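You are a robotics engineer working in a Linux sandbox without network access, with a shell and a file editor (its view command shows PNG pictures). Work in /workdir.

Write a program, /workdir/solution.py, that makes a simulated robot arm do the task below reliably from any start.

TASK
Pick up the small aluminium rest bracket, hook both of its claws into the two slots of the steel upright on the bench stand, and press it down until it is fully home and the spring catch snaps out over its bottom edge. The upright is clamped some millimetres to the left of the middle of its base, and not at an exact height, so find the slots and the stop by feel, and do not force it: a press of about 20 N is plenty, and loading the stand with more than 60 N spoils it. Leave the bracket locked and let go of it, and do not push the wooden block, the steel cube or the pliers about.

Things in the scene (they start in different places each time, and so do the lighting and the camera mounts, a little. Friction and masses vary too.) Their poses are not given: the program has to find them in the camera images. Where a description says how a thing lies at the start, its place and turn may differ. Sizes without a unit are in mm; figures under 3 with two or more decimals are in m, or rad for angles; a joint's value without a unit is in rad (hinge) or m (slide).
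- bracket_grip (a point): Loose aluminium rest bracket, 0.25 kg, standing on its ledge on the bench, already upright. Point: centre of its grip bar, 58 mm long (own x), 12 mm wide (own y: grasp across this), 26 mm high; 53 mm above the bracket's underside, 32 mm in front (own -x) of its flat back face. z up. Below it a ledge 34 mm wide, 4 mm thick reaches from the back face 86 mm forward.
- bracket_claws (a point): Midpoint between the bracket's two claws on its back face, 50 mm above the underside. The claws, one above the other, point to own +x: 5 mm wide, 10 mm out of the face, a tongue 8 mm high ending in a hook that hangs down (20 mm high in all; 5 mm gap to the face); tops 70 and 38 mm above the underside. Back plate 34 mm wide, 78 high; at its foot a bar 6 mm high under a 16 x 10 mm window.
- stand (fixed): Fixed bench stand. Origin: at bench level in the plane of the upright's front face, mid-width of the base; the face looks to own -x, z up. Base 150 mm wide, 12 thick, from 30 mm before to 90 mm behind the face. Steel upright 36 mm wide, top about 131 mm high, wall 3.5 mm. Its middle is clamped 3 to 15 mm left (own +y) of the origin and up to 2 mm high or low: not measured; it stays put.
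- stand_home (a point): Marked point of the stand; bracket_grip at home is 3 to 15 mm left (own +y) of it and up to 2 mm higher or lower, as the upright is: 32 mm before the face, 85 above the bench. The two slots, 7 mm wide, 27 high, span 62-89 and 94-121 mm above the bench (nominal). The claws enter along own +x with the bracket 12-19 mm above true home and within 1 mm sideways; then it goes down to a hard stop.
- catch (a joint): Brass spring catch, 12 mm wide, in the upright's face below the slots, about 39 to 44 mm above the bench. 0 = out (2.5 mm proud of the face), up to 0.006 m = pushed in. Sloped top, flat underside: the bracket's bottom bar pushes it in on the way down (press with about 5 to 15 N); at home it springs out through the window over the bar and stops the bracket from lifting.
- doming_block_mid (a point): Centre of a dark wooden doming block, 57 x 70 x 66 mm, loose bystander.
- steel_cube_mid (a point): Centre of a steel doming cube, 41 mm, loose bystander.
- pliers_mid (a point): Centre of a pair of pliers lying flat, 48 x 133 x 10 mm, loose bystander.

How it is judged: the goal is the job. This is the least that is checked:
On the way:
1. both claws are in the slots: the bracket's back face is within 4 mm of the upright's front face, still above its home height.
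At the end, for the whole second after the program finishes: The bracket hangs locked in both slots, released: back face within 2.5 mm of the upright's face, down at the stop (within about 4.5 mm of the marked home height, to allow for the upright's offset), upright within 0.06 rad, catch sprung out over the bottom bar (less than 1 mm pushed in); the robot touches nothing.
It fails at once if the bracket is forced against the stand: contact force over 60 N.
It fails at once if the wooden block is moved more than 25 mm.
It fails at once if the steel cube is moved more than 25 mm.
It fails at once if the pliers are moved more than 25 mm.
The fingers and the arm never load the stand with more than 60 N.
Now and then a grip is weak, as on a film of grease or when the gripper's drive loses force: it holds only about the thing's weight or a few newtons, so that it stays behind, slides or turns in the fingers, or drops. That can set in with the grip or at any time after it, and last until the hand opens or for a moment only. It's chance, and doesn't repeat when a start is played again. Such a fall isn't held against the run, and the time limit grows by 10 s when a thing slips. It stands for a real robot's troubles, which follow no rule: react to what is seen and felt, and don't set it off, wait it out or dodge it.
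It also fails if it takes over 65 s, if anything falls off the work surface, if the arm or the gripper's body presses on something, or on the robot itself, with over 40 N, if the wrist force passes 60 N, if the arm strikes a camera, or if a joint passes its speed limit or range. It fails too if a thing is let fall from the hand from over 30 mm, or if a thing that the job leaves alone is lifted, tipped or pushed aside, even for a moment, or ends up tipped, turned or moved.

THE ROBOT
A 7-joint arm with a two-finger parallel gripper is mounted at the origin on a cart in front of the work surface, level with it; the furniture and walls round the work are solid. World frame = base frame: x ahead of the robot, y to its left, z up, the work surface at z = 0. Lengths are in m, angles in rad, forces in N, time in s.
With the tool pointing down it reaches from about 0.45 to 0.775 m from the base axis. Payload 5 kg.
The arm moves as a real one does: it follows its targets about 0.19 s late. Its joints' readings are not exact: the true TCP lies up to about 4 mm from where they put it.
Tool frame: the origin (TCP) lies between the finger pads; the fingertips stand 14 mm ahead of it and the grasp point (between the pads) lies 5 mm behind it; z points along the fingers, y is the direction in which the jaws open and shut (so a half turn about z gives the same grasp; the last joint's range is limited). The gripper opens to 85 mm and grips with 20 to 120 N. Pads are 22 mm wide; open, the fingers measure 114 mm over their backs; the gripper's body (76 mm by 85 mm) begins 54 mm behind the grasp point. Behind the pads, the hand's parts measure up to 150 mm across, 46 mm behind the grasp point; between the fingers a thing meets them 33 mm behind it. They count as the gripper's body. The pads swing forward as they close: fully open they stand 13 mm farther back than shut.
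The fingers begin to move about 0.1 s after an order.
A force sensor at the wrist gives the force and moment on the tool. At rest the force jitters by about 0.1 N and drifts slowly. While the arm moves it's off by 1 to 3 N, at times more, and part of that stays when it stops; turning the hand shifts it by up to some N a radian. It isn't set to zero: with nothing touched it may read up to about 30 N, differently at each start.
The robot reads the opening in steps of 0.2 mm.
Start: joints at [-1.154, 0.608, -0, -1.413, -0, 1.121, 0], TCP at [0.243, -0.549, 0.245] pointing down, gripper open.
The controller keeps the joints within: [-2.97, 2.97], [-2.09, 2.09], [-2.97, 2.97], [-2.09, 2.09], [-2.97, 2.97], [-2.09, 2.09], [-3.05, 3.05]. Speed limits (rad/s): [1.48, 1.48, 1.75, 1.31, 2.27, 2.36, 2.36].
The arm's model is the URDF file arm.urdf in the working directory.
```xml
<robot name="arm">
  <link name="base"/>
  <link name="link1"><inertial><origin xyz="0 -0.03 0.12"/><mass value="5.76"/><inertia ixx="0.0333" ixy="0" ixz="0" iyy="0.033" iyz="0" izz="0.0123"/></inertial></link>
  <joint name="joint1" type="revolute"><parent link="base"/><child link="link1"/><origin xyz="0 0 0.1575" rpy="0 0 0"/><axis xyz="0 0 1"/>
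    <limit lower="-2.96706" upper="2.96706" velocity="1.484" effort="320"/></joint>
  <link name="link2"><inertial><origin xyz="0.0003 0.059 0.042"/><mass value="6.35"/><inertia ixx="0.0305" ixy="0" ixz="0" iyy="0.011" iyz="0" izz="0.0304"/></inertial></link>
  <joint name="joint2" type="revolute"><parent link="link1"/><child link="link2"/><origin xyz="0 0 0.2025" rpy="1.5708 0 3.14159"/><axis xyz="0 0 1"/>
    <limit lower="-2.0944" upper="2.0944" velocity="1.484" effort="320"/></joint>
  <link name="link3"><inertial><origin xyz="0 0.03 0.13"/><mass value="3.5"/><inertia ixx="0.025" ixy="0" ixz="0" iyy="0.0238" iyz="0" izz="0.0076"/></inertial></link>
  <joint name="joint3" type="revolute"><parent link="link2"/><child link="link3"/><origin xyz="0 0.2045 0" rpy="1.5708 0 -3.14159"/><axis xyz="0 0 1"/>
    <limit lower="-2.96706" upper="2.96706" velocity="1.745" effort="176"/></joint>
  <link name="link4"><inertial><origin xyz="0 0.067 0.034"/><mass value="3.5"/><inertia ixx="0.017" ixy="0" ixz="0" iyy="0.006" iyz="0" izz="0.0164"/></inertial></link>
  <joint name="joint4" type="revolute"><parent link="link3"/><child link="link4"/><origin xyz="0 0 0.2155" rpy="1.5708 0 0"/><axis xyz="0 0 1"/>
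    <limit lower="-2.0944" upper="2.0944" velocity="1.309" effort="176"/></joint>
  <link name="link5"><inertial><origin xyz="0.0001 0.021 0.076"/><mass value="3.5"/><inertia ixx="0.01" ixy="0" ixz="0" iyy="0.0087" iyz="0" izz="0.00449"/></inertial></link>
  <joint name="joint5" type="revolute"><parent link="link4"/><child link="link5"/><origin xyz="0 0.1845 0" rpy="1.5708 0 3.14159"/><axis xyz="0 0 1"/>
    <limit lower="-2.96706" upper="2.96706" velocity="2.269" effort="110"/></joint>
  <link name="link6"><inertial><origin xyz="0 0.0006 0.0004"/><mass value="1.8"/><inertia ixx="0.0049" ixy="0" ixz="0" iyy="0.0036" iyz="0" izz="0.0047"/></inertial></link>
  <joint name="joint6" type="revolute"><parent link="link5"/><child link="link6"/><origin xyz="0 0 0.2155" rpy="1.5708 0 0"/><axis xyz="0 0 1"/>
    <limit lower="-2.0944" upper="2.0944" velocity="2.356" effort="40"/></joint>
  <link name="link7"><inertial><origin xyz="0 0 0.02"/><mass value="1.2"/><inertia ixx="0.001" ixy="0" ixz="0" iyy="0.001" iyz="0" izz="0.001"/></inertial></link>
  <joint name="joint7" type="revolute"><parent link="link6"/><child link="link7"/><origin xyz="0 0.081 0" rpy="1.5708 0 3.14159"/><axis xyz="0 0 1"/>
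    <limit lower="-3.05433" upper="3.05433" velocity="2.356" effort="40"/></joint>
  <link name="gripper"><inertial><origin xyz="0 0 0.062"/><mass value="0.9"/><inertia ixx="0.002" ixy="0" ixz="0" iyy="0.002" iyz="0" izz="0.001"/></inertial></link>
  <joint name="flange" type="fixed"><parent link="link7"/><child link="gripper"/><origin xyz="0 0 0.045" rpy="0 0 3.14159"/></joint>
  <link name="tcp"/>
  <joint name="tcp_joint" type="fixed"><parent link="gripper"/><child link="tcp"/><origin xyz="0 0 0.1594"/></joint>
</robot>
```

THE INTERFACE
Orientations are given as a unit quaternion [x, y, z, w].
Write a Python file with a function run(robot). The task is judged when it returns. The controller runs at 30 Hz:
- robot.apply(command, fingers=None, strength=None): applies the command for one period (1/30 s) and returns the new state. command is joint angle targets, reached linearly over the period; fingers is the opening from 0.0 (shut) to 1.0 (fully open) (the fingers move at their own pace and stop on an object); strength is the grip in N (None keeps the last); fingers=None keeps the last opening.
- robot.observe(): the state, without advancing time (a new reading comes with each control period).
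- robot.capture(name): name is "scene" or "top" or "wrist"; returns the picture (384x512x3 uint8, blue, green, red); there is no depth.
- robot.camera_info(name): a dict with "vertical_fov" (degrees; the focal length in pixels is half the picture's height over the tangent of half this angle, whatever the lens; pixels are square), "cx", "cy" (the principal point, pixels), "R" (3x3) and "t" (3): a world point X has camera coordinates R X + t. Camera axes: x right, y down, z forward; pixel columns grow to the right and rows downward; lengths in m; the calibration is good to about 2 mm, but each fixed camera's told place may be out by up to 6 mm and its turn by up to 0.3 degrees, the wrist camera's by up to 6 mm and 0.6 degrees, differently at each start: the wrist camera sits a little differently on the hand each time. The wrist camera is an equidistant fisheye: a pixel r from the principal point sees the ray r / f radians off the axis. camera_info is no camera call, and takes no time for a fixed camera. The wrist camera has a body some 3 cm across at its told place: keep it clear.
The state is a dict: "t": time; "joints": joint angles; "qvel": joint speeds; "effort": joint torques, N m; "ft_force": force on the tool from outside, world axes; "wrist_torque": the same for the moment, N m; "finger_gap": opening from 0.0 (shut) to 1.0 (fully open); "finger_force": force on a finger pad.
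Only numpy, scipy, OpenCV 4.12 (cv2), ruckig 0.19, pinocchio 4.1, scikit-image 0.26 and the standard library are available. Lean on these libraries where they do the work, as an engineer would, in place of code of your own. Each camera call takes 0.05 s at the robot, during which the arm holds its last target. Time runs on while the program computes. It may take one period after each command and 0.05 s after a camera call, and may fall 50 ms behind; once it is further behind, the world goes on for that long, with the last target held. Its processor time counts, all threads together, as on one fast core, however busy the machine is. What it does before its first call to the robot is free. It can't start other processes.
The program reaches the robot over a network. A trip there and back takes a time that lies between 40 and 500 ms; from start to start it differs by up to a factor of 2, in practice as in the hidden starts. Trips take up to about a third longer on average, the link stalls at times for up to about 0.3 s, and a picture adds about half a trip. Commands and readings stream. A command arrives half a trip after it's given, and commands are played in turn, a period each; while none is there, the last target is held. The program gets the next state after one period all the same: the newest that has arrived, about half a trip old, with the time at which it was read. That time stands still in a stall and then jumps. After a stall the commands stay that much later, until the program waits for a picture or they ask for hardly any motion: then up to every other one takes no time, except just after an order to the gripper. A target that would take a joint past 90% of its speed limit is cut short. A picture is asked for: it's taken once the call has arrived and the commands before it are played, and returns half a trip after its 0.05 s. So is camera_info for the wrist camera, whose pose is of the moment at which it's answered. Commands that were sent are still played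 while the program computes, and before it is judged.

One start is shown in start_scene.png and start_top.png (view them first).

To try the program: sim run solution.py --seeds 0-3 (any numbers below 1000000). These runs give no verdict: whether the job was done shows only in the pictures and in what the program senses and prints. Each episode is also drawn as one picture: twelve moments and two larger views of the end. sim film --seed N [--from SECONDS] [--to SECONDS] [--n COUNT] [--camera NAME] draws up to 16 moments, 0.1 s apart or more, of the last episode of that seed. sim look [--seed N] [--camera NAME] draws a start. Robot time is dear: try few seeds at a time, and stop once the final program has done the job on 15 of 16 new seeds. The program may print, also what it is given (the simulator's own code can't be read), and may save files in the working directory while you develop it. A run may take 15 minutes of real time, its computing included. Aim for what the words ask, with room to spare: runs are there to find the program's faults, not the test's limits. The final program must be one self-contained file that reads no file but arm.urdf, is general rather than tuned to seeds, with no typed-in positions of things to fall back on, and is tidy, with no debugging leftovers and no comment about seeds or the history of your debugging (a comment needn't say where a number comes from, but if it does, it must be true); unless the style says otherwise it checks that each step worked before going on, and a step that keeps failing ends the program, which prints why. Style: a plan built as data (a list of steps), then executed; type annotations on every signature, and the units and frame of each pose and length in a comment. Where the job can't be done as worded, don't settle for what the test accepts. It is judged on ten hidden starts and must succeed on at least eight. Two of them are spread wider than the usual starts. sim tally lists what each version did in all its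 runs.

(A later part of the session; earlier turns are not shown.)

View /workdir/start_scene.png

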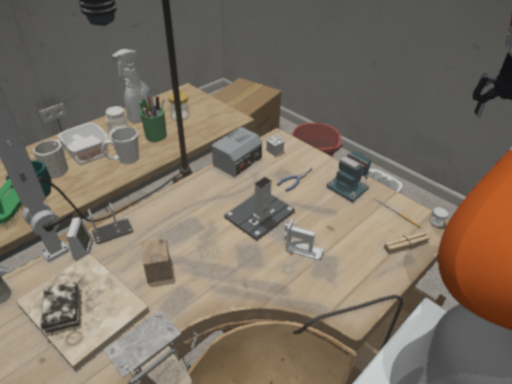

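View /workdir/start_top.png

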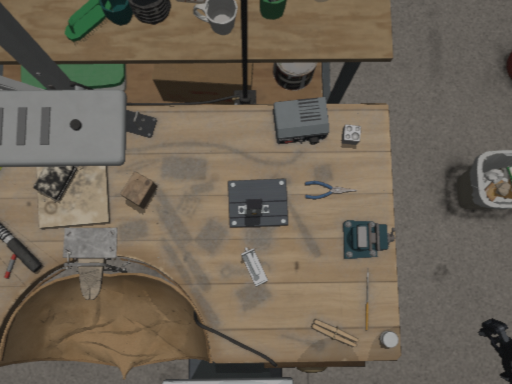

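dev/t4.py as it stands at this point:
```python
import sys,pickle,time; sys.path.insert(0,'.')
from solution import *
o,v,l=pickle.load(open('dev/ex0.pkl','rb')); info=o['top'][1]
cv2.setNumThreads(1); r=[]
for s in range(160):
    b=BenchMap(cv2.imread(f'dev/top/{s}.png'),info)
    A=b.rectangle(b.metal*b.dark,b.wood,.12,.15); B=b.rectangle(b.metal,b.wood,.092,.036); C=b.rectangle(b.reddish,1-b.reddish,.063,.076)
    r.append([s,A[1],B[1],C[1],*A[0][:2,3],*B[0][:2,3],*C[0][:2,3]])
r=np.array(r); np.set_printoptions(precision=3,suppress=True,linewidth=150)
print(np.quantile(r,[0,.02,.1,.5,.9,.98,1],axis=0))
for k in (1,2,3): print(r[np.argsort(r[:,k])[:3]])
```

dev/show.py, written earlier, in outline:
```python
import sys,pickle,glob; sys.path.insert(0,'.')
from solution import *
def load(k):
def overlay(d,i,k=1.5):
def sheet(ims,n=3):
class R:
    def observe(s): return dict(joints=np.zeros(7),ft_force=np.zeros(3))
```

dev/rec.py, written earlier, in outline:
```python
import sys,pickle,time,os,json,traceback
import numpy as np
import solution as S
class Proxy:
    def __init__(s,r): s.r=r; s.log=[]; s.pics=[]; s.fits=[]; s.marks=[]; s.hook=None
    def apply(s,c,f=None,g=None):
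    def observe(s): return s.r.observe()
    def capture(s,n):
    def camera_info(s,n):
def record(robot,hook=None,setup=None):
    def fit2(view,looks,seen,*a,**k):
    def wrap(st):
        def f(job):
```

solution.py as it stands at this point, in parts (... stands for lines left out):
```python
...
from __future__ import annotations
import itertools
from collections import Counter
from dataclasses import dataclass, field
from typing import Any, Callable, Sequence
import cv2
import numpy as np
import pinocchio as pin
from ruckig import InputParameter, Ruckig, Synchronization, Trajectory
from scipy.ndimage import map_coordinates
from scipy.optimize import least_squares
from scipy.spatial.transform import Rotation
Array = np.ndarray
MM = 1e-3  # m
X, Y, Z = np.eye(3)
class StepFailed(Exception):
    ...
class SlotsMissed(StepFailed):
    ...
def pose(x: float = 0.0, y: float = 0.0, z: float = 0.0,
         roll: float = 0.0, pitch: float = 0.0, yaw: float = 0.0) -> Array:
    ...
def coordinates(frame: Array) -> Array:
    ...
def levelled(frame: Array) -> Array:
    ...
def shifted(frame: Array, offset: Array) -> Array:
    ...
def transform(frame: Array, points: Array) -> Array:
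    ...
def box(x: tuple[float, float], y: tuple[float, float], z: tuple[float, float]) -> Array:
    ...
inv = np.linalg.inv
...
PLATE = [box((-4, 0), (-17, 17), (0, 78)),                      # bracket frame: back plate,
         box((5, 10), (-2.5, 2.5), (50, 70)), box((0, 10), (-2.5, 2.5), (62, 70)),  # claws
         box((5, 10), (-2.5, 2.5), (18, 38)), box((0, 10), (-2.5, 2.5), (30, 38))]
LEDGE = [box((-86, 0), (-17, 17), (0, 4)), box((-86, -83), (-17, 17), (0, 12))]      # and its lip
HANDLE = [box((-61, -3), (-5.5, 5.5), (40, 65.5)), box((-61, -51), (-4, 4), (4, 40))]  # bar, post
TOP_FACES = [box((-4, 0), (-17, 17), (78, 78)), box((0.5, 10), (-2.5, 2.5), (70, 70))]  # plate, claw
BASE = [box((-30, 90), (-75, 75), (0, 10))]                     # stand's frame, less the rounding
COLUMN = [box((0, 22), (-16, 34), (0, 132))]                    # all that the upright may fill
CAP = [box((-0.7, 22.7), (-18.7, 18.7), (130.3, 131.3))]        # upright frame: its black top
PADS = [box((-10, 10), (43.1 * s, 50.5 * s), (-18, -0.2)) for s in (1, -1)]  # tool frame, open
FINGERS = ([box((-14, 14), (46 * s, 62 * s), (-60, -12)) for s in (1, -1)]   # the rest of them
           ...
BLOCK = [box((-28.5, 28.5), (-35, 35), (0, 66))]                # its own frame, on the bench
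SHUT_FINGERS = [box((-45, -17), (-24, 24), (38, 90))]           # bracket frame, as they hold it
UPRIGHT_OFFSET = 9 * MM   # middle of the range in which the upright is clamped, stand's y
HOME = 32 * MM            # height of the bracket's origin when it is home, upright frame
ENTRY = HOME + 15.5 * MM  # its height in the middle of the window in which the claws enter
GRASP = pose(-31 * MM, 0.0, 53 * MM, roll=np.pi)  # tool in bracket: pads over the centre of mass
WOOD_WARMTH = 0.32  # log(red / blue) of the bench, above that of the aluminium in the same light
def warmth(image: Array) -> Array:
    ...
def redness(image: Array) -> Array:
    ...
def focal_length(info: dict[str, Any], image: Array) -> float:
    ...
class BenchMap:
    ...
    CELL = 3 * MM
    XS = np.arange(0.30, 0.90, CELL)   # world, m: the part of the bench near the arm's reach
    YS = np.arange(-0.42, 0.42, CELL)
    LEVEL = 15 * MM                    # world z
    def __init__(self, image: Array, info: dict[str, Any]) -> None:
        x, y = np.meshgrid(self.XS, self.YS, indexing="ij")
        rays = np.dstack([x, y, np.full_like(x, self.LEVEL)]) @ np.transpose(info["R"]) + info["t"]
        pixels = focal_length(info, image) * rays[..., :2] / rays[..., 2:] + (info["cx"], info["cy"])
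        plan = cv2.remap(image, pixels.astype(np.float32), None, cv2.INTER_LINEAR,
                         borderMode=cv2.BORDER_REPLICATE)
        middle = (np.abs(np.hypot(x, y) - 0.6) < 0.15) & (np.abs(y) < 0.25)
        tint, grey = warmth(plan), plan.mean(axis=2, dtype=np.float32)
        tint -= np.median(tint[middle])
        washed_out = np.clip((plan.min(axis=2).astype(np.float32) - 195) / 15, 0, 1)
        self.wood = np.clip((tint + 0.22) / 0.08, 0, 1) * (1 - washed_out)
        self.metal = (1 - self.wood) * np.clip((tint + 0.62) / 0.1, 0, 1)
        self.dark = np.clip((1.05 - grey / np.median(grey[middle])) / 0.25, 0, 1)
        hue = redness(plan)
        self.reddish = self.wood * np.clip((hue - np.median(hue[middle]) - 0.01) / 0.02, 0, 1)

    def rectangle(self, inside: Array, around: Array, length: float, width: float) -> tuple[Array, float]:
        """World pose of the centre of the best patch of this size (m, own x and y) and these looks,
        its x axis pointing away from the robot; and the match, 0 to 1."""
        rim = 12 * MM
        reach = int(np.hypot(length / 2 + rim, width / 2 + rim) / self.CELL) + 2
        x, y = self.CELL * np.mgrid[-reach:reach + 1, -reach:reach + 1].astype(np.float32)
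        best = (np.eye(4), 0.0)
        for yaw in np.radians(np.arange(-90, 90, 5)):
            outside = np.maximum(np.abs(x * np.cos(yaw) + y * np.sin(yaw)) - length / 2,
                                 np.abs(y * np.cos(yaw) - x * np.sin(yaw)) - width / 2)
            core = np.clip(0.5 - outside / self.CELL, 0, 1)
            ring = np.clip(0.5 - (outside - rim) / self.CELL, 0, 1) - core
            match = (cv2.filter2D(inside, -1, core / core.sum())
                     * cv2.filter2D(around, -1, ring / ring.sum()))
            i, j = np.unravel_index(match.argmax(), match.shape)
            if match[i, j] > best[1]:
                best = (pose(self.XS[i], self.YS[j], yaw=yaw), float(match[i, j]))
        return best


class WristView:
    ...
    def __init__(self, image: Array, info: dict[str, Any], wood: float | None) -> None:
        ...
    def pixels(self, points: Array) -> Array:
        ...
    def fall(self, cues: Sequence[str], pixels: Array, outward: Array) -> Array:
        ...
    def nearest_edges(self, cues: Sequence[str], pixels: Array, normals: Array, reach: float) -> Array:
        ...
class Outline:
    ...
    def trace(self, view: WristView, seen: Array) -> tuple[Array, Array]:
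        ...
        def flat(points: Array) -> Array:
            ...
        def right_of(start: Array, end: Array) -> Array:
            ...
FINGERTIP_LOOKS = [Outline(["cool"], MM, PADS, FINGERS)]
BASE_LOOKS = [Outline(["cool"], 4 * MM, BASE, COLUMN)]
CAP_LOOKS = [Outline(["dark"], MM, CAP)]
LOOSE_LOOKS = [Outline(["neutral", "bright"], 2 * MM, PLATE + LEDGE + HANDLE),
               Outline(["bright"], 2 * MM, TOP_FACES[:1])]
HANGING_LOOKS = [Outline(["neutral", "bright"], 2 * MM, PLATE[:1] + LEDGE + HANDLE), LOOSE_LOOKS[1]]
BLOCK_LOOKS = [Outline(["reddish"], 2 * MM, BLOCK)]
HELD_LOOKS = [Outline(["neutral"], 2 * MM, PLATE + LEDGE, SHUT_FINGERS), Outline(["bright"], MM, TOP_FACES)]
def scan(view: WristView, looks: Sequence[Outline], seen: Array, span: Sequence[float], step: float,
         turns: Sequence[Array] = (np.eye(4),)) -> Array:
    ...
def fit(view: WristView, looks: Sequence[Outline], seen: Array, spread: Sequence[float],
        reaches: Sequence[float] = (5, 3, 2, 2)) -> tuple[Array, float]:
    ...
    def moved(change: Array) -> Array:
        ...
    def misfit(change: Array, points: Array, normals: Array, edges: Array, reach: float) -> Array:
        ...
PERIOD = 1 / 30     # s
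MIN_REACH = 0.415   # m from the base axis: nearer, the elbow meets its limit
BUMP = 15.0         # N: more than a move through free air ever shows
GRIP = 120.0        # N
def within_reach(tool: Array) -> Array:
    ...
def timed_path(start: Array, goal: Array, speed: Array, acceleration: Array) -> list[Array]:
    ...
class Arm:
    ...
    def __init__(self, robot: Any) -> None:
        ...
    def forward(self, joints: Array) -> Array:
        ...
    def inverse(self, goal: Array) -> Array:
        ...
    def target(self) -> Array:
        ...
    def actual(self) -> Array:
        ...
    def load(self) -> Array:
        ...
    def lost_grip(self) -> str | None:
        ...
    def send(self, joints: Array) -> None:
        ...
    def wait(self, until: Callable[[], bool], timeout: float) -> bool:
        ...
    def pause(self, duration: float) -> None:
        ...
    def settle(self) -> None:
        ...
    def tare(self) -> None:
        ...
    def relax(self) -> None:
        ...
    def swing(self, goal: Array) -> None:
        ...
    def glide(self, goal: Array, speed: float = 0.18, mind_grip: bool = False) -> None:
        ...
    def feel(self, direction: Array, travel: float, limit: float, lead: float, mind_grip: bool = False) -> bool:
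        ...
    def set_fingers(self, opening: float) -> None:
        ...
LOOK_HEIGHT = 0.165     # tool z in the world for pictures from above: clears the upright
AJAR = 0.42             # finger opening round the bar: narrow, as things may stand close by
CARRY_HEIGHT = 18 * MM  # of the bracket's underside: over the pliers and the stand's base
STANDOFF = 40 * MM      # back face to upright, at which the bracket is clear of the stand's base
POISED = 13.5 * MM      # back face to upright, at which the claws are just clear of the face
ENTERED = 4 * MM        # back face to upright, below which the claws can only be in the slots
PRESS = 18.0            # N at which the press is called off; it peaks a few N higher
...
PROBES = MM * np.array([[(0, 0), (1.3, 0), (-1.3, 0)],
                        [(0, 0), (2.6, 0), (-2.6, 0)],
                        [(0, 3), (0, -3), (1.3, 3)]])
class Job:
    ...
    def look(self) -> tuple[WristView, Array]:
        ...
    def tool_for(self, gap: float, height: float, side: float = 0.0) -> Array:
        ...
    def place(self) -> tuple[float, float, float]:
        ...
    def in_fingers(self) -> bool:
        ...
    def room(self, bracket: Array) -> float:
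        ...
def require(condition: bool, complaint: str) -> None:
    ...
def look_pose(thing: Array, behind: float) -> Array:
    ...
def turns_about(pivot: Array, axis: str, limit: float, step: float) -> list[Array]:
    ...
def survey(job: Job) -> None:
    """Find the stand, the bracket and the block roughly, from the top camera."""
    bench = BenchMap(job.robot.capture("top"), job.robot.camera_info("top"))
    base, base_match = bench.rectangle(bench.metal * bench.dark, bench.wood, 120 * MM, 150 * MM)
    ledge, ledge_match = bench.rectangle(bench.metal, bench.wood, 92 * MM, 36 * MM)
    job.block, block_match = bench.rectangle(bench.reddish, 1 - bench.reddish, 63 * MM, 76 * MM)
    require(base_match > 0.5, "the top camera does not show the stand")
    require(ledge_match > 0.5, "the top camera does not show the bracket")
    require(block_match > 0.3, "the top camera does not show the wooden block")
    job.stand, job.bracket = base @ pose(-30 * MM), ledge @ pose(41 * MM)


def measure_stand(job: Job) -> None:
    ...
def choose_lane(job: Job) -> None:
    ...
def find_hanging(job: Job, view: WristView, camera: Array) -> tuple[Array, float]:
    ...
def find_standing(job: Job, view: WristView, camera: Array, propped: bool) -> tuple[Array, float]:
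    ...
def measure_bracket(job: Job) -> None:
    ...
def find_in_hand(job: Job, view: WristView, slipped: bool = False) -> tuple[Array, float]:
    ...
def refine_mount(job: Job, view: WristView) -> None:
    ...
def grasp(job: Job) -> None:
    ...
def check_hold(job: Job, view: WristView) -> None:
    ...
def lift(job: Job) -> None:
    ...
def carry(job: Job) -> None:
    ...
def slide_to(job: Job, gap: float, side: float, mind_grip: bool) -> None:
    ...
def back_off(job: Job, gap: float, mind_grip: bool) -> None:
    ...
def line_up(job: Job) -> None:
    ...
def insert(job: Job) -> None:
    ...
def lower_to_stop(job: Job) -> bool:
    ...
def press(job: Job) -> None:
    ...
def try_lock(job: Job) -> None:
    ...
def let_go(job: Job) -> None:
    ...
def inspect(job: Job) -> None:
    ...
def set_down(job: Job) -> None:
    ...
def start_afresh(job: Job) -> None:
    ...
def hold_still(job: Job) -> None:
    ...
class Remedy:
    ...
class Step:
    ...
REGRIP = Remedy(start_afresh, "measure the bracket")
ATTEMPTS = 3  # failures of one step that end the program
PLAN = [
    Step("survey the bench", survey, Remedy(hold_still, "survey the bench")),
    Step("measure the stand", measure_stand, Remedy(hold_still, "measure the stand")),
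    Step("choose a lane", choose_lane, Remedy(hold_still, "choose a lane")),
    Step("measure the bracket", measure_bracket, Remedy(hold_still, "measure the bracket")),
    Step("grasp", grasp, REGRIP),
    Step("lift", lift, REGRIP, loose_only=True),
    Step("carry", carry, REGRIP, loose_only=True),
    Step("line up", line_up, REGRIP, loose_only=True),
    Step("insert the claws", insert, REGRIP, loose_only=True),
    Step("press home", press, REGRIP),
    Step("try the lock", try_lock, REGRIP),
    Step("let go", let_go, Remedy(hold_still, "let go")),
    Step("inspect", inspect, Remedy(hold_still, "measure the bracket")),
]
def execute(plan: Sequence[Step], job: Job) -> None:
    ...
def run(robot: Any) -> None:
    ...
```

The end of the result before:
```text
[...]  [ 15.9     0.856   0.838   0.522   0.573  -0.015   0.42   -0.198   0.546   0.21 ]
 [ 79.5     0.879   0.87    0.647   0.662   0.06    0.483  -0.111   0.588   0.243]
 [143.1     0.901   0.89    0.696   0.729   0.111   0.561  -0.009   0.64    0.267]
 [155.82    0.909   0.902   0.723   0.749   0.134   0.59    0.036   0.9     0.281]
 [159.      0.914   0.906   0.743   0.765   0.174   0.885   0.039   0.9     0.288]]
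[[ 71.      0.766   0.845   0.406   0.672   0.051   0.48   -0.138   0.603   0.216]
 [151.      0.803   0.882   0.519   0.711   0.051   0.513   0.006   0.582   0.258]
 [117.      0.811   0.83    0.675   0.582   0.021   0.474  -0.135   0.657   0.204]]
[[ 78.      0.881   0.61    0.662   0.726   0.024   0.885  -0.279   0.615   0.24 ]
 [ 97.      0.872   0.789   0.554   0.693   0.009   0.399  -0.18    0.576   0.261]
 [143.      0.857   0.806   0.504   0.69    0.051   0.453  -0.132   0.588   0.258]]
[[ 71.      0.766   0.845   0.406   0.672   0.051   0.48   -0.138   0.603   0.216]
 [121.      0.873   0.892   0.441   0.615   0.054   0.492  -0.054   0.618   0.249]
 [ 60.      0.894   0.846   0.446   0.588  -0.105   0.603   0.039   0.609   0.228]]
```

```bash
cd /workdir; python3 -c "
import sys,pickle; sys.path.insert(0,'.')
from solution import *
im=cv2.imread('dev/top/78.png'); print(im[225:240:3,292:302:3].reshape(-1,3).tolist(), im[200,250], np.median(warmth(im)[150:300,200:330]),warmth(im)[225:240:3,292:302:3])
for s in range(0,160,8):
    im=cv2.imread(f'dev/top/{s}.png'); print(s,np.median(warmth(im)[150:300,200:330]).round(2),np.median(im[150:300,200:330].reshape(-1,3),axis=0),end='; ')
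w=[np.median(warmth(cv2.imread(f'dev/top/{s}.png'))[150:300,200:330]) for s in range(160)]; print(np.sort(w)[[0,1,2,3,5,10,80,150,159]],np.argsort(w)[:5],np.argsort(w)[-5:])
"
```

```text
[[177, 184, 188], [139, 126, 124], [176, 174, 175], [179, 179, 180], [178, 184, 189], [138, 126, 124], [147, 148, 151], [176, 174, 173], [179, 187, 192], [182, 189, 194], [176, 182, 187], [183, 190, 195], [167, 172, 176], [183, 190, 195], [183, 190, 195], [183, 190, 194], [146, 153, 157], [182, 189, 194], [179, 186, 191], [181, 187, 191]] [116 130 138] 0.22659642 [[ 0.05602825 -0.10895155 -0.00361044  0.01191982]
 [ 0.05769356 -0.10046661  0.01527857 -0.00387907]
 [ 0.07185129  0.06222831  0.05711377  0.06253923]
 [ 0.06112927  0.06284467  0.06236395  0.05964579]
 [ 0.07923198  0.06218037  0.06154881  0.04904871]]
0 0.33 [102. 126. 146.]; 8 0.4 [106. 137. 164.]; 16 0.34 [109. 136. 157.]; 24 0.33 [104. 128. 149.]; 32 0.28 [104. 125. 142.]; 40 0.3 [104. 127. 143.]; 48 0.41 [100. 129. 154.]; 56 0.31 [104. 127. 145.]; 64 0.33 [113. 141. 162.]; 72 0.32 [ 95. 117. 133.]; 80 0.31 [103. 126. 144.]; 88 0.31 [ 93. 113. 131.]; 96 0.31 [ 93. 114. 130.]; 104 0.31 [106. 130. 149.]; 112 0.33 [ 93. 115. 134.]; 120 0.32 [114. 140. 161.]; 128 0.31 [111. 135. 152.]; 136 0.33 [104. 129. 149.]; 144 0.36 [107. 134. 157.]; 152 0.35 [106. 134. 156.]; [0.22659642 0.27131414 0.2726889  0.27466804 0.2841941  0.2942966
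 0.32988542 0.38957965 0.4260996 ] [ 78 157  61  33  32] [  8  17  48 135  99]
```

```bash
cd /workdir; python3 - <<'EOF'
s=open('solution.py').read()
def between(a,b,new):
    global s
    i=s.index(a); j=s.index(b,i); s=s[:i]+new+s[j:]
between("        tint -= np.median","        self.dark =",'''        usual = np.median(tint[middle])
        self.wood = np.clip(0.5 + (tint - 0.47 * usual) / 0.08, 0, 1)
        self.metal = (1 - self.wood) * np.clip((tint - usual + 0.62) / 0.1, 0, 1)
''')
s=s.replace("""        middle = (np.abs""","""        self.in_reach = np.hypot(x, y) < 0.84
        middle = (np.abs""")
s=s.replace("match = (cv2.filter2D(inside,","match = (self.in_reach * cv2.filter2D(inside,")
open('solution.py','w').write(s)
EOF
python3 dev/t4.py
```

```text
[[  0.      0.773   0.817   0.406   0.516  -0.105   0.348  -0.237   0.501   0.186]
 [  3.18    0.822   0.83    0.448   0.546  -0.068   0.382  -0.223   0.52    0.204]
 [ 15.9     0.859   0.847   0.518   0.573  -0.015   0.42   -0.198   0.546   0.213]
 [ 79.5     0.881   0.873   0.644   0.662   0.06    0.483  -0.111   0.585   0.243]
 [143.1     0.897   0.892   0.696   0.729   0.111   0.558  -0.009   0.627   0.267]
 [155.82    0.911   0.901   0.716   0.749   0.134   0.588   0.036   0.656   0.281]
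 [159.      0.915   0.904   0.743   0.765   0.174   0.609   0.039   0.714   0.288]]
[[ 71.      0.773   0.849   0.406   0.672   0.051   0.48   -0.138   0.603   0.216]
 [117.      0.814   0.845   0.675   0.582   0.021   0.474  -0.138   0.657   0.204]
 [111.      0.819   0.881   0.671   0.624   0.063   0.405  -0.171   0.585   0.237]]
[[135.      0.875   0.817   0.563   0.705   0.084   0.45   -0.132   0.609   0.207]
 [143.      0.862   0.819   0.504   0.69    0.054   0.453  -0.132   0.588   0.258]
 [ 89.      0.875   0.821   0.687   0.699   0.06    0.567  -0.087   0.585   0.246]]
[[ 71.      0.773   0.849   0.406   0.672   0.051   0.48   -0.138   0.603   0.216]
 [115.      0.881   0.883   0.437   0.612   0.003   0.504  -0.165   0.579   0.222]
 [121.      0.884   0.892   0.441   0.615   0.051   0.492  -0.054   0.618   0.249]]
```

```bash
cd /workdir; sed -i 's/block_match > 0.3/block_match > 0.2/' solution.py; for s in 108 118 29 78; do sim run dev/rec.py --seeds $s; done
```

```text
seed 108: ran (6.72 s, 0.74 s of it while the program computed)
  peaks (forces smoothed over 0.04 s; joint_speed as a share of its limit): {'wrist_N': 3.14, 'joint_speed': 0.7}
  printed:
      0.0 s  survey the bench
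      0.0 s  measure the stand
      3.1 s  choose a lane
       block 0.6 [-2.1  2.6 -0.   0.   0.   4.2] 0.0
       room 0.0
             failed: the wooden block stands where the bracket has to go
      4.9 s  choose a lane
       block 0.59 [-0.1  0.2  0.  -0.   0.   0.9] 0.0
       room 0.0
             failed: the wooden block stands where the bracket has to go
      5.2 s  choose a lane
       block 0.6 [ 0.  -0.   0.   0.   0.  -3.3] 0.0
       room 0.0
             failed: the wooden block stands where the bracket has to go
      5.2 s  gave up: 'choose a lane' failed 3 times: the wooden block stands where the bracket has to go
    fits [0.92, 1.0, 0.98, 0.6, 0.59, 0.6]
    /workdir/dev/logs/1799223162.82.pkl
seed 108 drawn, picture: /workdir/pics/film_8_108.png
1 run
seed 118: ran (6.94 s, 0.84 s of it while the program computed)
  peaks (forces smoothed over 0.04 s; joint_speed as a share of its limit): {'wrist_N': 3.18, 'joint_speed': 0.7}
  printed:
      0.0 s  survey the bench
      0.0 s  measure the stand
      3.2 s  choose a lane
       block 0.53 [ -4.3   0.6   0.    0.    0.  -13.8] 0.0
       room 0.0
             failed: the wooden block stands where the bracket has to go
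      5.1 s  choose a lane
       block 0.55 [-0.  -0.1  0.  -0.   0.   6.7] 0.0
       room 0.0
             failed: the wooden block stands where the bracket has to go
      5.3 s  choose a lane
       block 0.58 [ 0.3  0.1 -0.   0.   0.  -5.5] 0.0
       room 0.0
             failed: the wooden block stands where the bracket has to go
      5.4 s  gave up: 'choose a lane' failed 3 times: the wooden block stands where the bracket has to go
    fits [0.96, 1.0, 0.96, 0.53, 0.55, 0.58]
    /workdir/dev/logs/1799223176.60.pkl
seed 118 drawn, picture: /workdir/pics/film_9_118.png
1 run
seed 29: ran (30.27 s, 0.92 s of it while the program computed)
  peaks (forces smoothed over 0.04 s; joint_speed as a share of its limit): {'wrist_N': 27.37, 'joint_speed': 0.7}
  printed:
      0.0 s  survey the bench
      0.0 s  measure the stand
      3.1 s  choose a lane
       room 154.50276845580487
       lane -0.0
      3.1 s  measure the bracket
       options {'standing': (0.87, [144.3, -277.7, 3.2, 0.0, 0.0, -201.2])}
      4.9 s  grasp
       refine [-0.1  0.7  1.   4.3  1.3  2.9]
      7.8 s  lift
       hold 0.93 [-0.03  0.   -0.09] -0.0003
      8.9 s  carry
       hold 0.93 [ 0.1 -0.   0.1] -0.001
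     12.4 s  line up
       hold 0.92 [-0.01  0.   -0.01] 0.0
       upright 0.97 [ 0.26 -0.81  1.21  0.    0.   -3.24] capz -3.2671425366059546
     13.6 s  insert the claws
       touch True [ 0.21 47.26 -0.11]
     18.1 s  press home
       stop True [ 0.52 32.52  0.  ]
     23.8 s  try the lock
       pull True [ 0.62 34.23 -0.12]
     25.9 s  let go
     27.6 s  inspect
       inspect 0.82 [-2.7 -0.6 31.9  0.  23.4 -0.2]
     28.8 s  done: the bracket is locked and released
    fits [0.87, 1.0, 1.0, 0.87, 0.91, 0.93, 0.93, 0.92, 0.97, 0.82]
    /workdir/dev/logs/1799223217.85.pkl
seed 29 drawn, picture: /workdir/pics/film_10_29.png
1 run
seed 78: ran (28.45 s, 0.78 s of it while the program computed)
  peaks (forces smoothed over 0.04 s; joint_speed as a share of its limit): {'wrist_N': 21.02, 'joint_speed': 0.7}
  printed:
      0.0 s  survey the bench
      0.0 s  measure the stand
      2.9 s  choose a lane
       room 163.0334445564471
       lane -0.0
      2.9 s  measure the bracket
       options {'standing': (0.93, [-160.9, -144.6, 1.0, 0.0, 0.0, -144.0])}
      4.7 s  grasp
       refine [-0.3  0.6  1.2  6.   0.7 -1.1]
      7.5 s  lift
       hold 0.96 [ 0.    0.   -0.03] -0.0005
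      8.6 s  carry
       hold 0.96 [-0.    0.    0.14] 0.0023
     10.6 s  line up
       hold 0.96 [ 0.01  0.   -0.04] -0.0013
       upright 0.99 [ 0.5  -0.54  1.23  0.   -0.    0.34] capz -1.2208794035823909
     11.7 s  insert the claws
       touch True [7.100e-01 4.717e+01 4.000e-02]
     16.2 s  press home
       stop True [ 9.500e-01  3.296e+01 -2.000e-02]
     21.3 s  try the lock
       pull True [ 1.11 34.58  0.1 ]
     23.9 s  let go
     25.6 s  inspect
       inspect 0.7 [-5.2 -0.1 34.3  0.  39.7 -4.2]
     26.9 s  done: the bracket is locked and released
    fits [0.69, 1.0, 0.98, 0.93, 0.95, 0.96, 0.96, 0.96, 0.99, 0.7]
    /workdir/dev/logs/1799223255.80.pkl
seed 78 drawn, picture: /workdir/pics/film_11_78.png
1 run
```

```bash
cd /workdir; cat > dev/t9.py <<'EOF'
from show import *
np.set_printoptions(suppress=True,precision=1)
ims=[]
for k in sys.argv[1:]:
    d=load(k); U=d['job']['upright']; print((transform(inv(U)@d['job']['block'],BLOCK[0])[::2,:2]*1e3))
    ims+=[overlay(d,1,1.6),overlay(d,2,1.6)]
sheet(ims,2)
EOF
python3 dev/t9.py -4 -3
```

View /workdir/m.png

```text
[[-113.5  -12. ]
 [-150.2   47.6]
 [ -65.    17.9]
 [-101.7   77.5]]
[[-100.7  -21.7]
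 [-167.     0.8]
 [ -82.4   32.3]
 [-148.7   54.7]]
```

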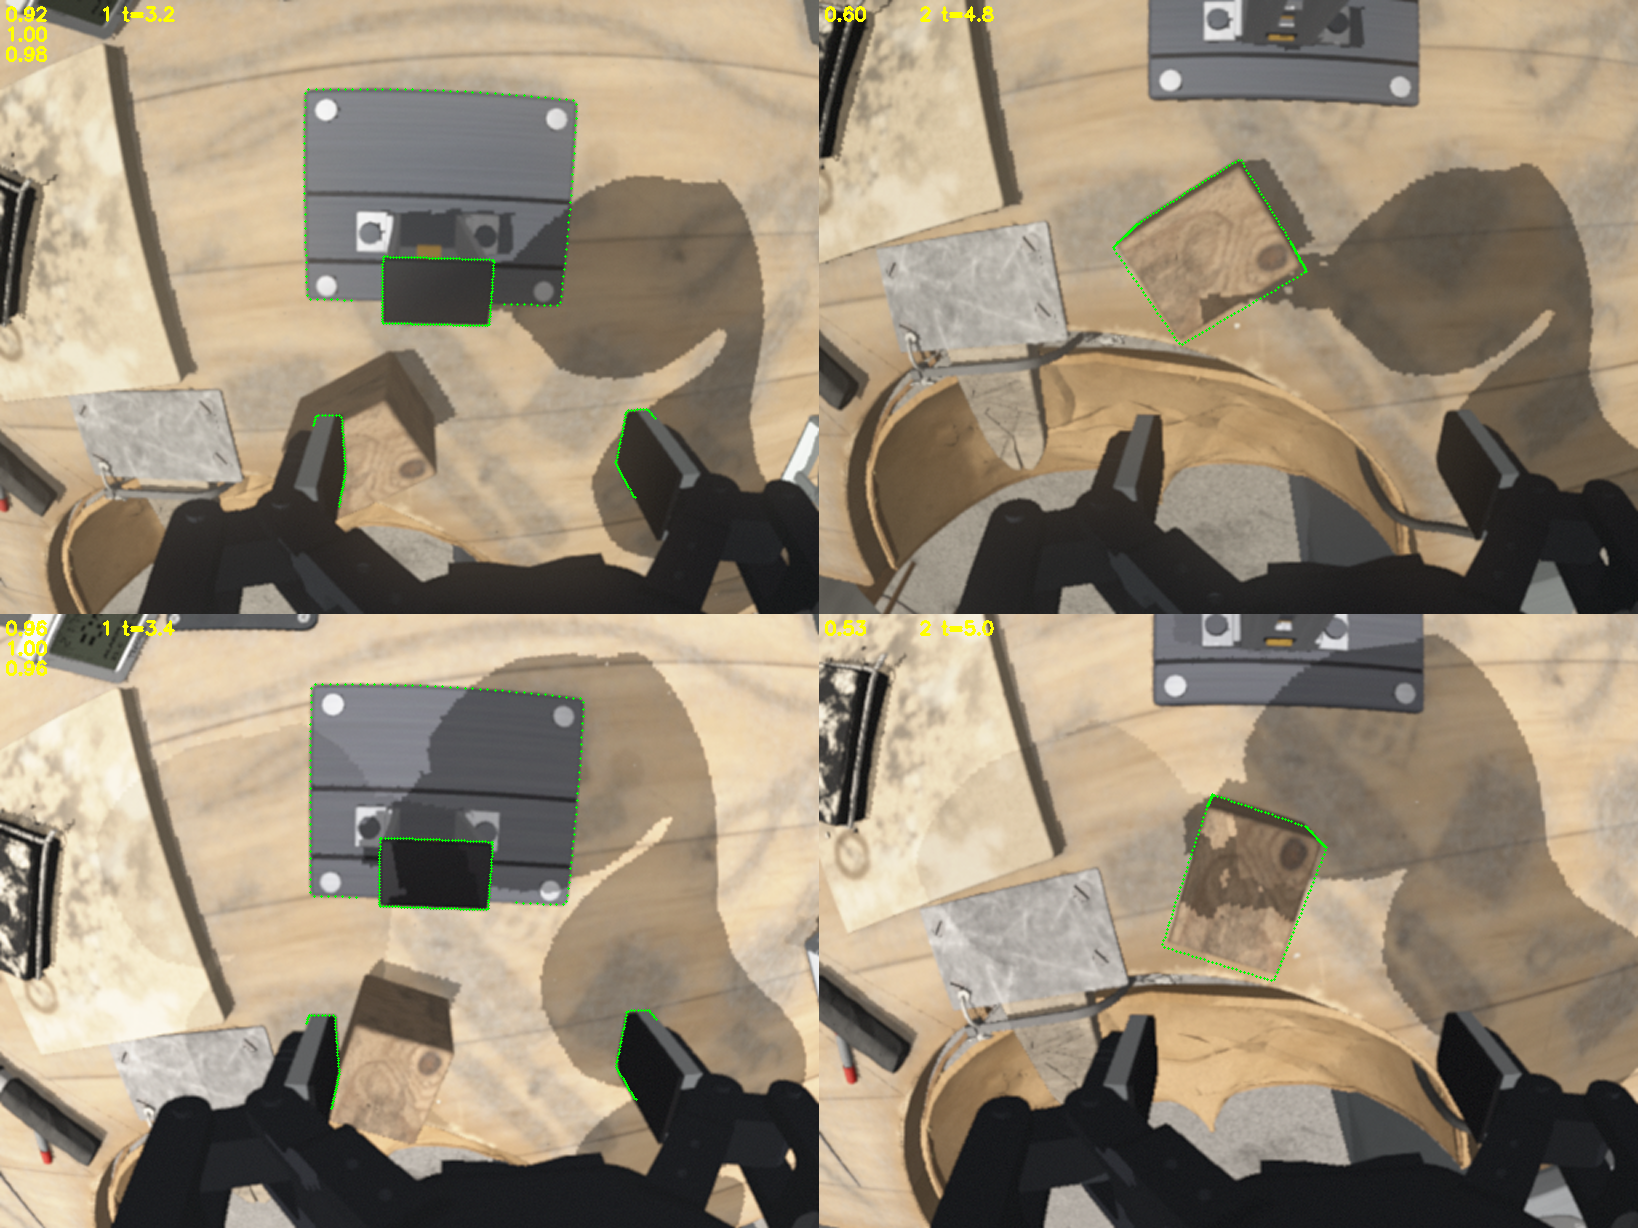

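```bash
cd /workdir; cat > dev/walls.py <<'EOF'
import sys; sys.path.insert(0,'/workdir/dev')
import rec, dataclasses, numpy as np
S=rec.S
def setup(p):
    i=[s.name for s in S.PLAN].index('insert the claws'); old=S.PLAN[i].action
    def act(job):
        old(job); arm=job.arm; T=arm.target; y=job.upright[:3,1]
        arm.glide(S.shifted(T,-.0015*job.upright[:3,0])); T2=arm.target; arm.tare(); w=[]
        for s in (1,-1):
            arm.feel(s*y,.004,2.0,.0005); w.append(job.place()[2]*1e3); arm.glide(T2); arm.settle()
        print('   WALLS',np.round(w,2),'centre',round(sum(w)/2,2)); arm.glide(T); arm.settle()
    S.PLAN[i]=dataclasses.replace(S.PLAN[i],action=act)
def run(robot): rec.record(robot,setup=setup)
EOF
for s in 65 52 2 20; do sim run dev/walls.py --seeds $s & done; wait
```

```text
seed 65: ran (6.72 s, 0.88 s of it while the program computed)
  peaks (forces smoothed over 0.04 s; joint_speed as a share of its limit): {'wrist_N': 3.17, 'joint_speed': 0.7}
  printed:
      0.0 s  survey the bench
      0.0 s  measure the stand
      3.1 s  choose a lane
       block 0.57 [-7.7  0.2  0.   0.   0.  -0.7] 0.0
       room 0.0
             failed: the wooden block stands where the bracket has to go
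      5.0 s  choose a lane
       block 0.5 [-0.2  0.7  0.  -0.  -0.  43.9] 0.0
       room 0.0
             failed: the wooden block stands where the bracket has to go
      5.2 s  choose a lane
       block 0.57 [  0.1  -0.5   0.    0.    0.  -23.9] 0.0
       room 0.0
             failed: the wooden block stands where the bracket has to go
      5.2 s  gave up: 'choose a lane' failed 3 times: the wooden block stands where the bracket has to go
    fits [0.96, 1.0, 0.98, 0.57, 0.5, 0.57]
    /workdir/dev/logs/1799223290.78.pkl
seed 65 drawn, picture: /workdir/pics/film_14_65.png
1 run
seed 52: ran (37.45 s, 0.94 s of it while the program computed)
  peaks (forces smoothed over 0.04 s; joint_speed as a share of its limit): {'wrist_N': 23.3, 'joint_speed': 0.7}
  printed:
      0.0 s  survey the bench
      0.0 s  measure the stand
      3.2 s  choose a lane
       block 0.49 [-2.8  9.3  0.  -0.  -0.  51.9] 22.30259405471196
       room 27.22957120591335
       lane -0.0
      4.9 s  measure the bracket
       options {'standing': (0.86, [5.8, -310.1, 1.0, -0.0, 0.0, 681.5])}
      7.2 s  grasp
       refine [ 0.1  0.6  1.6  4.   4.1 -1.6]
     10.1 s  lift
       hold 0.92 [-0.01  0.   -0.01] 0.0008
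     11.2 s  carry
       hold 0.91 [0.1  0.   0.12] -0.0012
     14.5 s  line up
       hold 0.9 [-0.04  0.   -0.01] 0.0003
       upright 0.98 [ 1.02 -1.2   1.81  0.    0.    0.76] capz -1.0026693517070362
     15.7 s  insert the claws
       touch True [ 0.31 47.22 -0.07]
       WALLS [ 2.13 -0.28] centre 0.92
     25.3 s  press home
       stop True [ 0.63 34.34  0.07]
     30.6 s  try the lock
       pull True [ 0.62 35.98 -0.14]
     33.1 s  let go
     34.8 s  inspect
       inspect 0.88 [-3.8 -0.2 34.3 -0.  13.   6.2]
     35.9 s  done: the bracket is locked and released
    fits [0.99, 1.0, 0.98, 0.49, 0.86, 0.9, 0.92, 0.91, 0.9, 0.98, 0.88]
    /workdir/dev/logs/1799223326.11.pkl
seed 52 drawn, picture: /workdir/pics/film_12_52.png
1 run
seed 20: ran (68.57 s, 1.52 s of it while the program computed)
  peaks (forces smoothed over 0.04 s; joint_speed as a share of its limit): {'wrist_N': 24.88, 'joint_speed': 0.7}
  printed:
      0.0 s  survey the bench
      0.0 s  measure the stand
      3.1 s  choose a lane
       room 116.15596734269437
       lane -0.0
      3.1 s  measure the bracket
       options {'standing': (0.94, [-62.5, -46.8, 3.2, 0.0, 0.0, 164.6])}
      4.8 s  grasp
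       refine [0.8 0.7 2.4 2.2 3.9 0.3]
      7.7 s  lift
       hold 0.93 [ 0.04 -0.   -0.86] 0.0055
      8.8 s  carry
       hold 0.93 [-0.03  0.   -0.28] -0.0022
     10.2 s  line up
       hold 0.94 [0.03 0.   0.44] 0.0028
       upright 0.67 [ 0.54 -1.38  0.54 -0.   -0.    0.13] capz -5.264834160542908
     11.4 s  insert the claws
       touch True [4.500e-01 4.724e+01 2.000e-02]
       WALLS [ 2.15 -0.22] centre 0.96
     20.4 s  press home
       stop False [ 0.14 28.86  0.04]
             failed: the fingers slid down the bracket
     51.6 s  measure the bracket
       options {'standing': (0.48, [-3.4, 0.4, 2.5, 0.0, -0.0, 70.0]), 'propped': (0.51, [-1.8, 0.2, 18.8, -19.8, -118.3, 48.1]), 'hanging': (0.86, [-1.9, -0.3, 29.9, -0.0, -14.5, 4.5])}
     52.8 s  grasp
     55.8 s  press home
       stop False [ 1.88 28.7  -0.04]
             failed: the fingers slid down the bracket
     57.7 s  measure the bracket
       options {'standing': (0.56, [-4.4, -0.3, 2.5, -0.0, -0.0, 16.8]), 'propped': (0.54, [-0.6, -0.2, 18.7, -20.2, -148.1, 14.6]), 'hanging': (0.89, [-4.4, -0.2, 29.7, 0.0, 15.9, 4.9])}
     58.8 s  grasp
     61.9 s  press home
       stop True [ 4.490e+00  2.969e+01 -1.000e-02]
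     62.4 s  try the lock
       pull True [ 4.570e+00  3.142e+01 -3.000e-02]
     64.6 s  let go
     65.8 s  inspect
       inspect 0.91 [-3.2 -1.3 25.6  0.   0.8 -5. ]
     67.0 s  done: the bracket is locked and released
    fits [1.0, 1.0, 0.98, 0.94, 0.93, 0.93, 0.93, 0.94, 0.67, 0.48, 0.51, 0.86, 0.56, 0.54, 0.89, 0.91]
    /workdir/dev/logs/1799223363.45.pkl
seed 20 drawn, picture: /workdir/pics/film_15_20.png
1 run
seed 2: ran (68.68 s, 2.34 s of it while the program computed)
  peaks (forces smoothed over 0.04 s; joint_speed as a share of its limit): {'wrist_N': 21.28, 'joint_speed': 0.7}
  printed:
      0.0 s  survey the bench
      0.0 s  measure the stand
      3.2 s  choose a lane
       room 82.29734621214146
       lane -0.0
      3.2 s  measure the bracket
       options {'standing': (0.9, [-125.1, -260.6, 1.4, -0.0, 0.0, 302.5])}
      5.3 s  grasp
       refine [-0.6 -0.1  0.5  2.   2.1 -2.2]
      8.2 s  lift
       hold 0.95 [ 0.    0.   -0.09] -0.002
      9.3 s  carry
       hold 0.88 [ 0.04 -0.    0.01] -0.0008
     12.0 s  line up
       hold 0.86 [-0.03 -0.    0.05] 0.0014
       upright 0.98 [ 0.42 -0.11  1.32 -0.   -0.    1.19] capz -0.7883126374566424
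     13.2 s  insert the claws
       touch False [-3.120e+00  4.728e+01 -3.000e-02]
             failed: the bracket gave way in the fingers
     40.6 s  measure the bracket
       options {'standing': (0.32, [11.5, 19.7, 0.8, 0.0, 0.0, 338.4]), 'propped': (0.65, [-9.2, -1.7, 10.2, -24.7, -136.4, 2.7]), 'hanging': (0.61, [-2.1, -0.8, 30.7, -0.0, -7.5, 5.9])}
     41.8 s  grasp
       regrip 0.05 [ 3.3  0.  -2.9  0.   4.3  0. ]
             failed: the bracket is not where it should be in the hand
       slipped 0.13 [-27.7   0.  -24.4   0.  255.    0. ]
     46.4 s  measure the bracket
       options {'standing': (0.59, [-2.4, -1.3, 0.8, 0.0, 0.0, 5.6]), 'propped': (0.53, [-2.5, -1.3, 15.3, -18.3, -140.3, 6.5]), 'hanging': (0.77, [-2.4, -1.3, 28.2, 0.0, -1.1, 2.1])}
     47.7 s  grasp
     50.7 s  press home
       stop False [ 2.39 28.44 -0.96]
             failed: the fingers slid down the bracket
     51.8 s  measure the bracket
       options {'standing': (0.68, [-4.5, -2.1, 0.8, -0.0, 0.0, 1.1]), 'propped': (0.68, [-3.7, -1.8, 12.4, -22.8, -109.8, 3.2]), 'hanging': (0.76, [-3.6, -1.7, 25.1, -0.0, 8.8, 7.3])}
     53.0 s  grasp
     56.2 s  press home
       stop False [ 3.64 25.31 -1.08]
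             failed: the fingers slid down the bracket
     57.6 s  measure the bracket
       options {'standing': (0.72, [-4.7, -2.2, 0.8, -0.0, 0.0, 4.7]), 'propped': (0.66, [-2.8, -1.7, 14.6, -20.8, -125.1, 6.7]), 'hanging': (0.81, [-2.3, -1.5, 29.9, -0.0, -4.7, 5.6])}
     58.8 s  grasp
     61.9 s  press home
       stop True [ 2.38 29.86 -0.69]
     62.5 s  try the lock
       pull True [ 2.51 31.55 -0.87]
     64.9 s  let go
     66.0 s  inspect
       inspect 0.7 [-3.  -1.7 27.1  0.   2.3  5.8]
     67.1 s  done: the bracket is locked and released
    fits [0.98, 1.0, 0.98, 0.9, 0.92, 0.95, 0.88, 0.86, 0.98, 0.32, 0.65, 0.61, 0.05, 0.13, 0.59, 0.53, 0.77, 0.68, 0.68, 0.76, 0.72, 0.66, 0.81, 0.7]
    /workdir/dev/logs/1799223367.85.pkl
seed 2 drawn, picture: /workdir/pics/film_13_2.png
1 run
```

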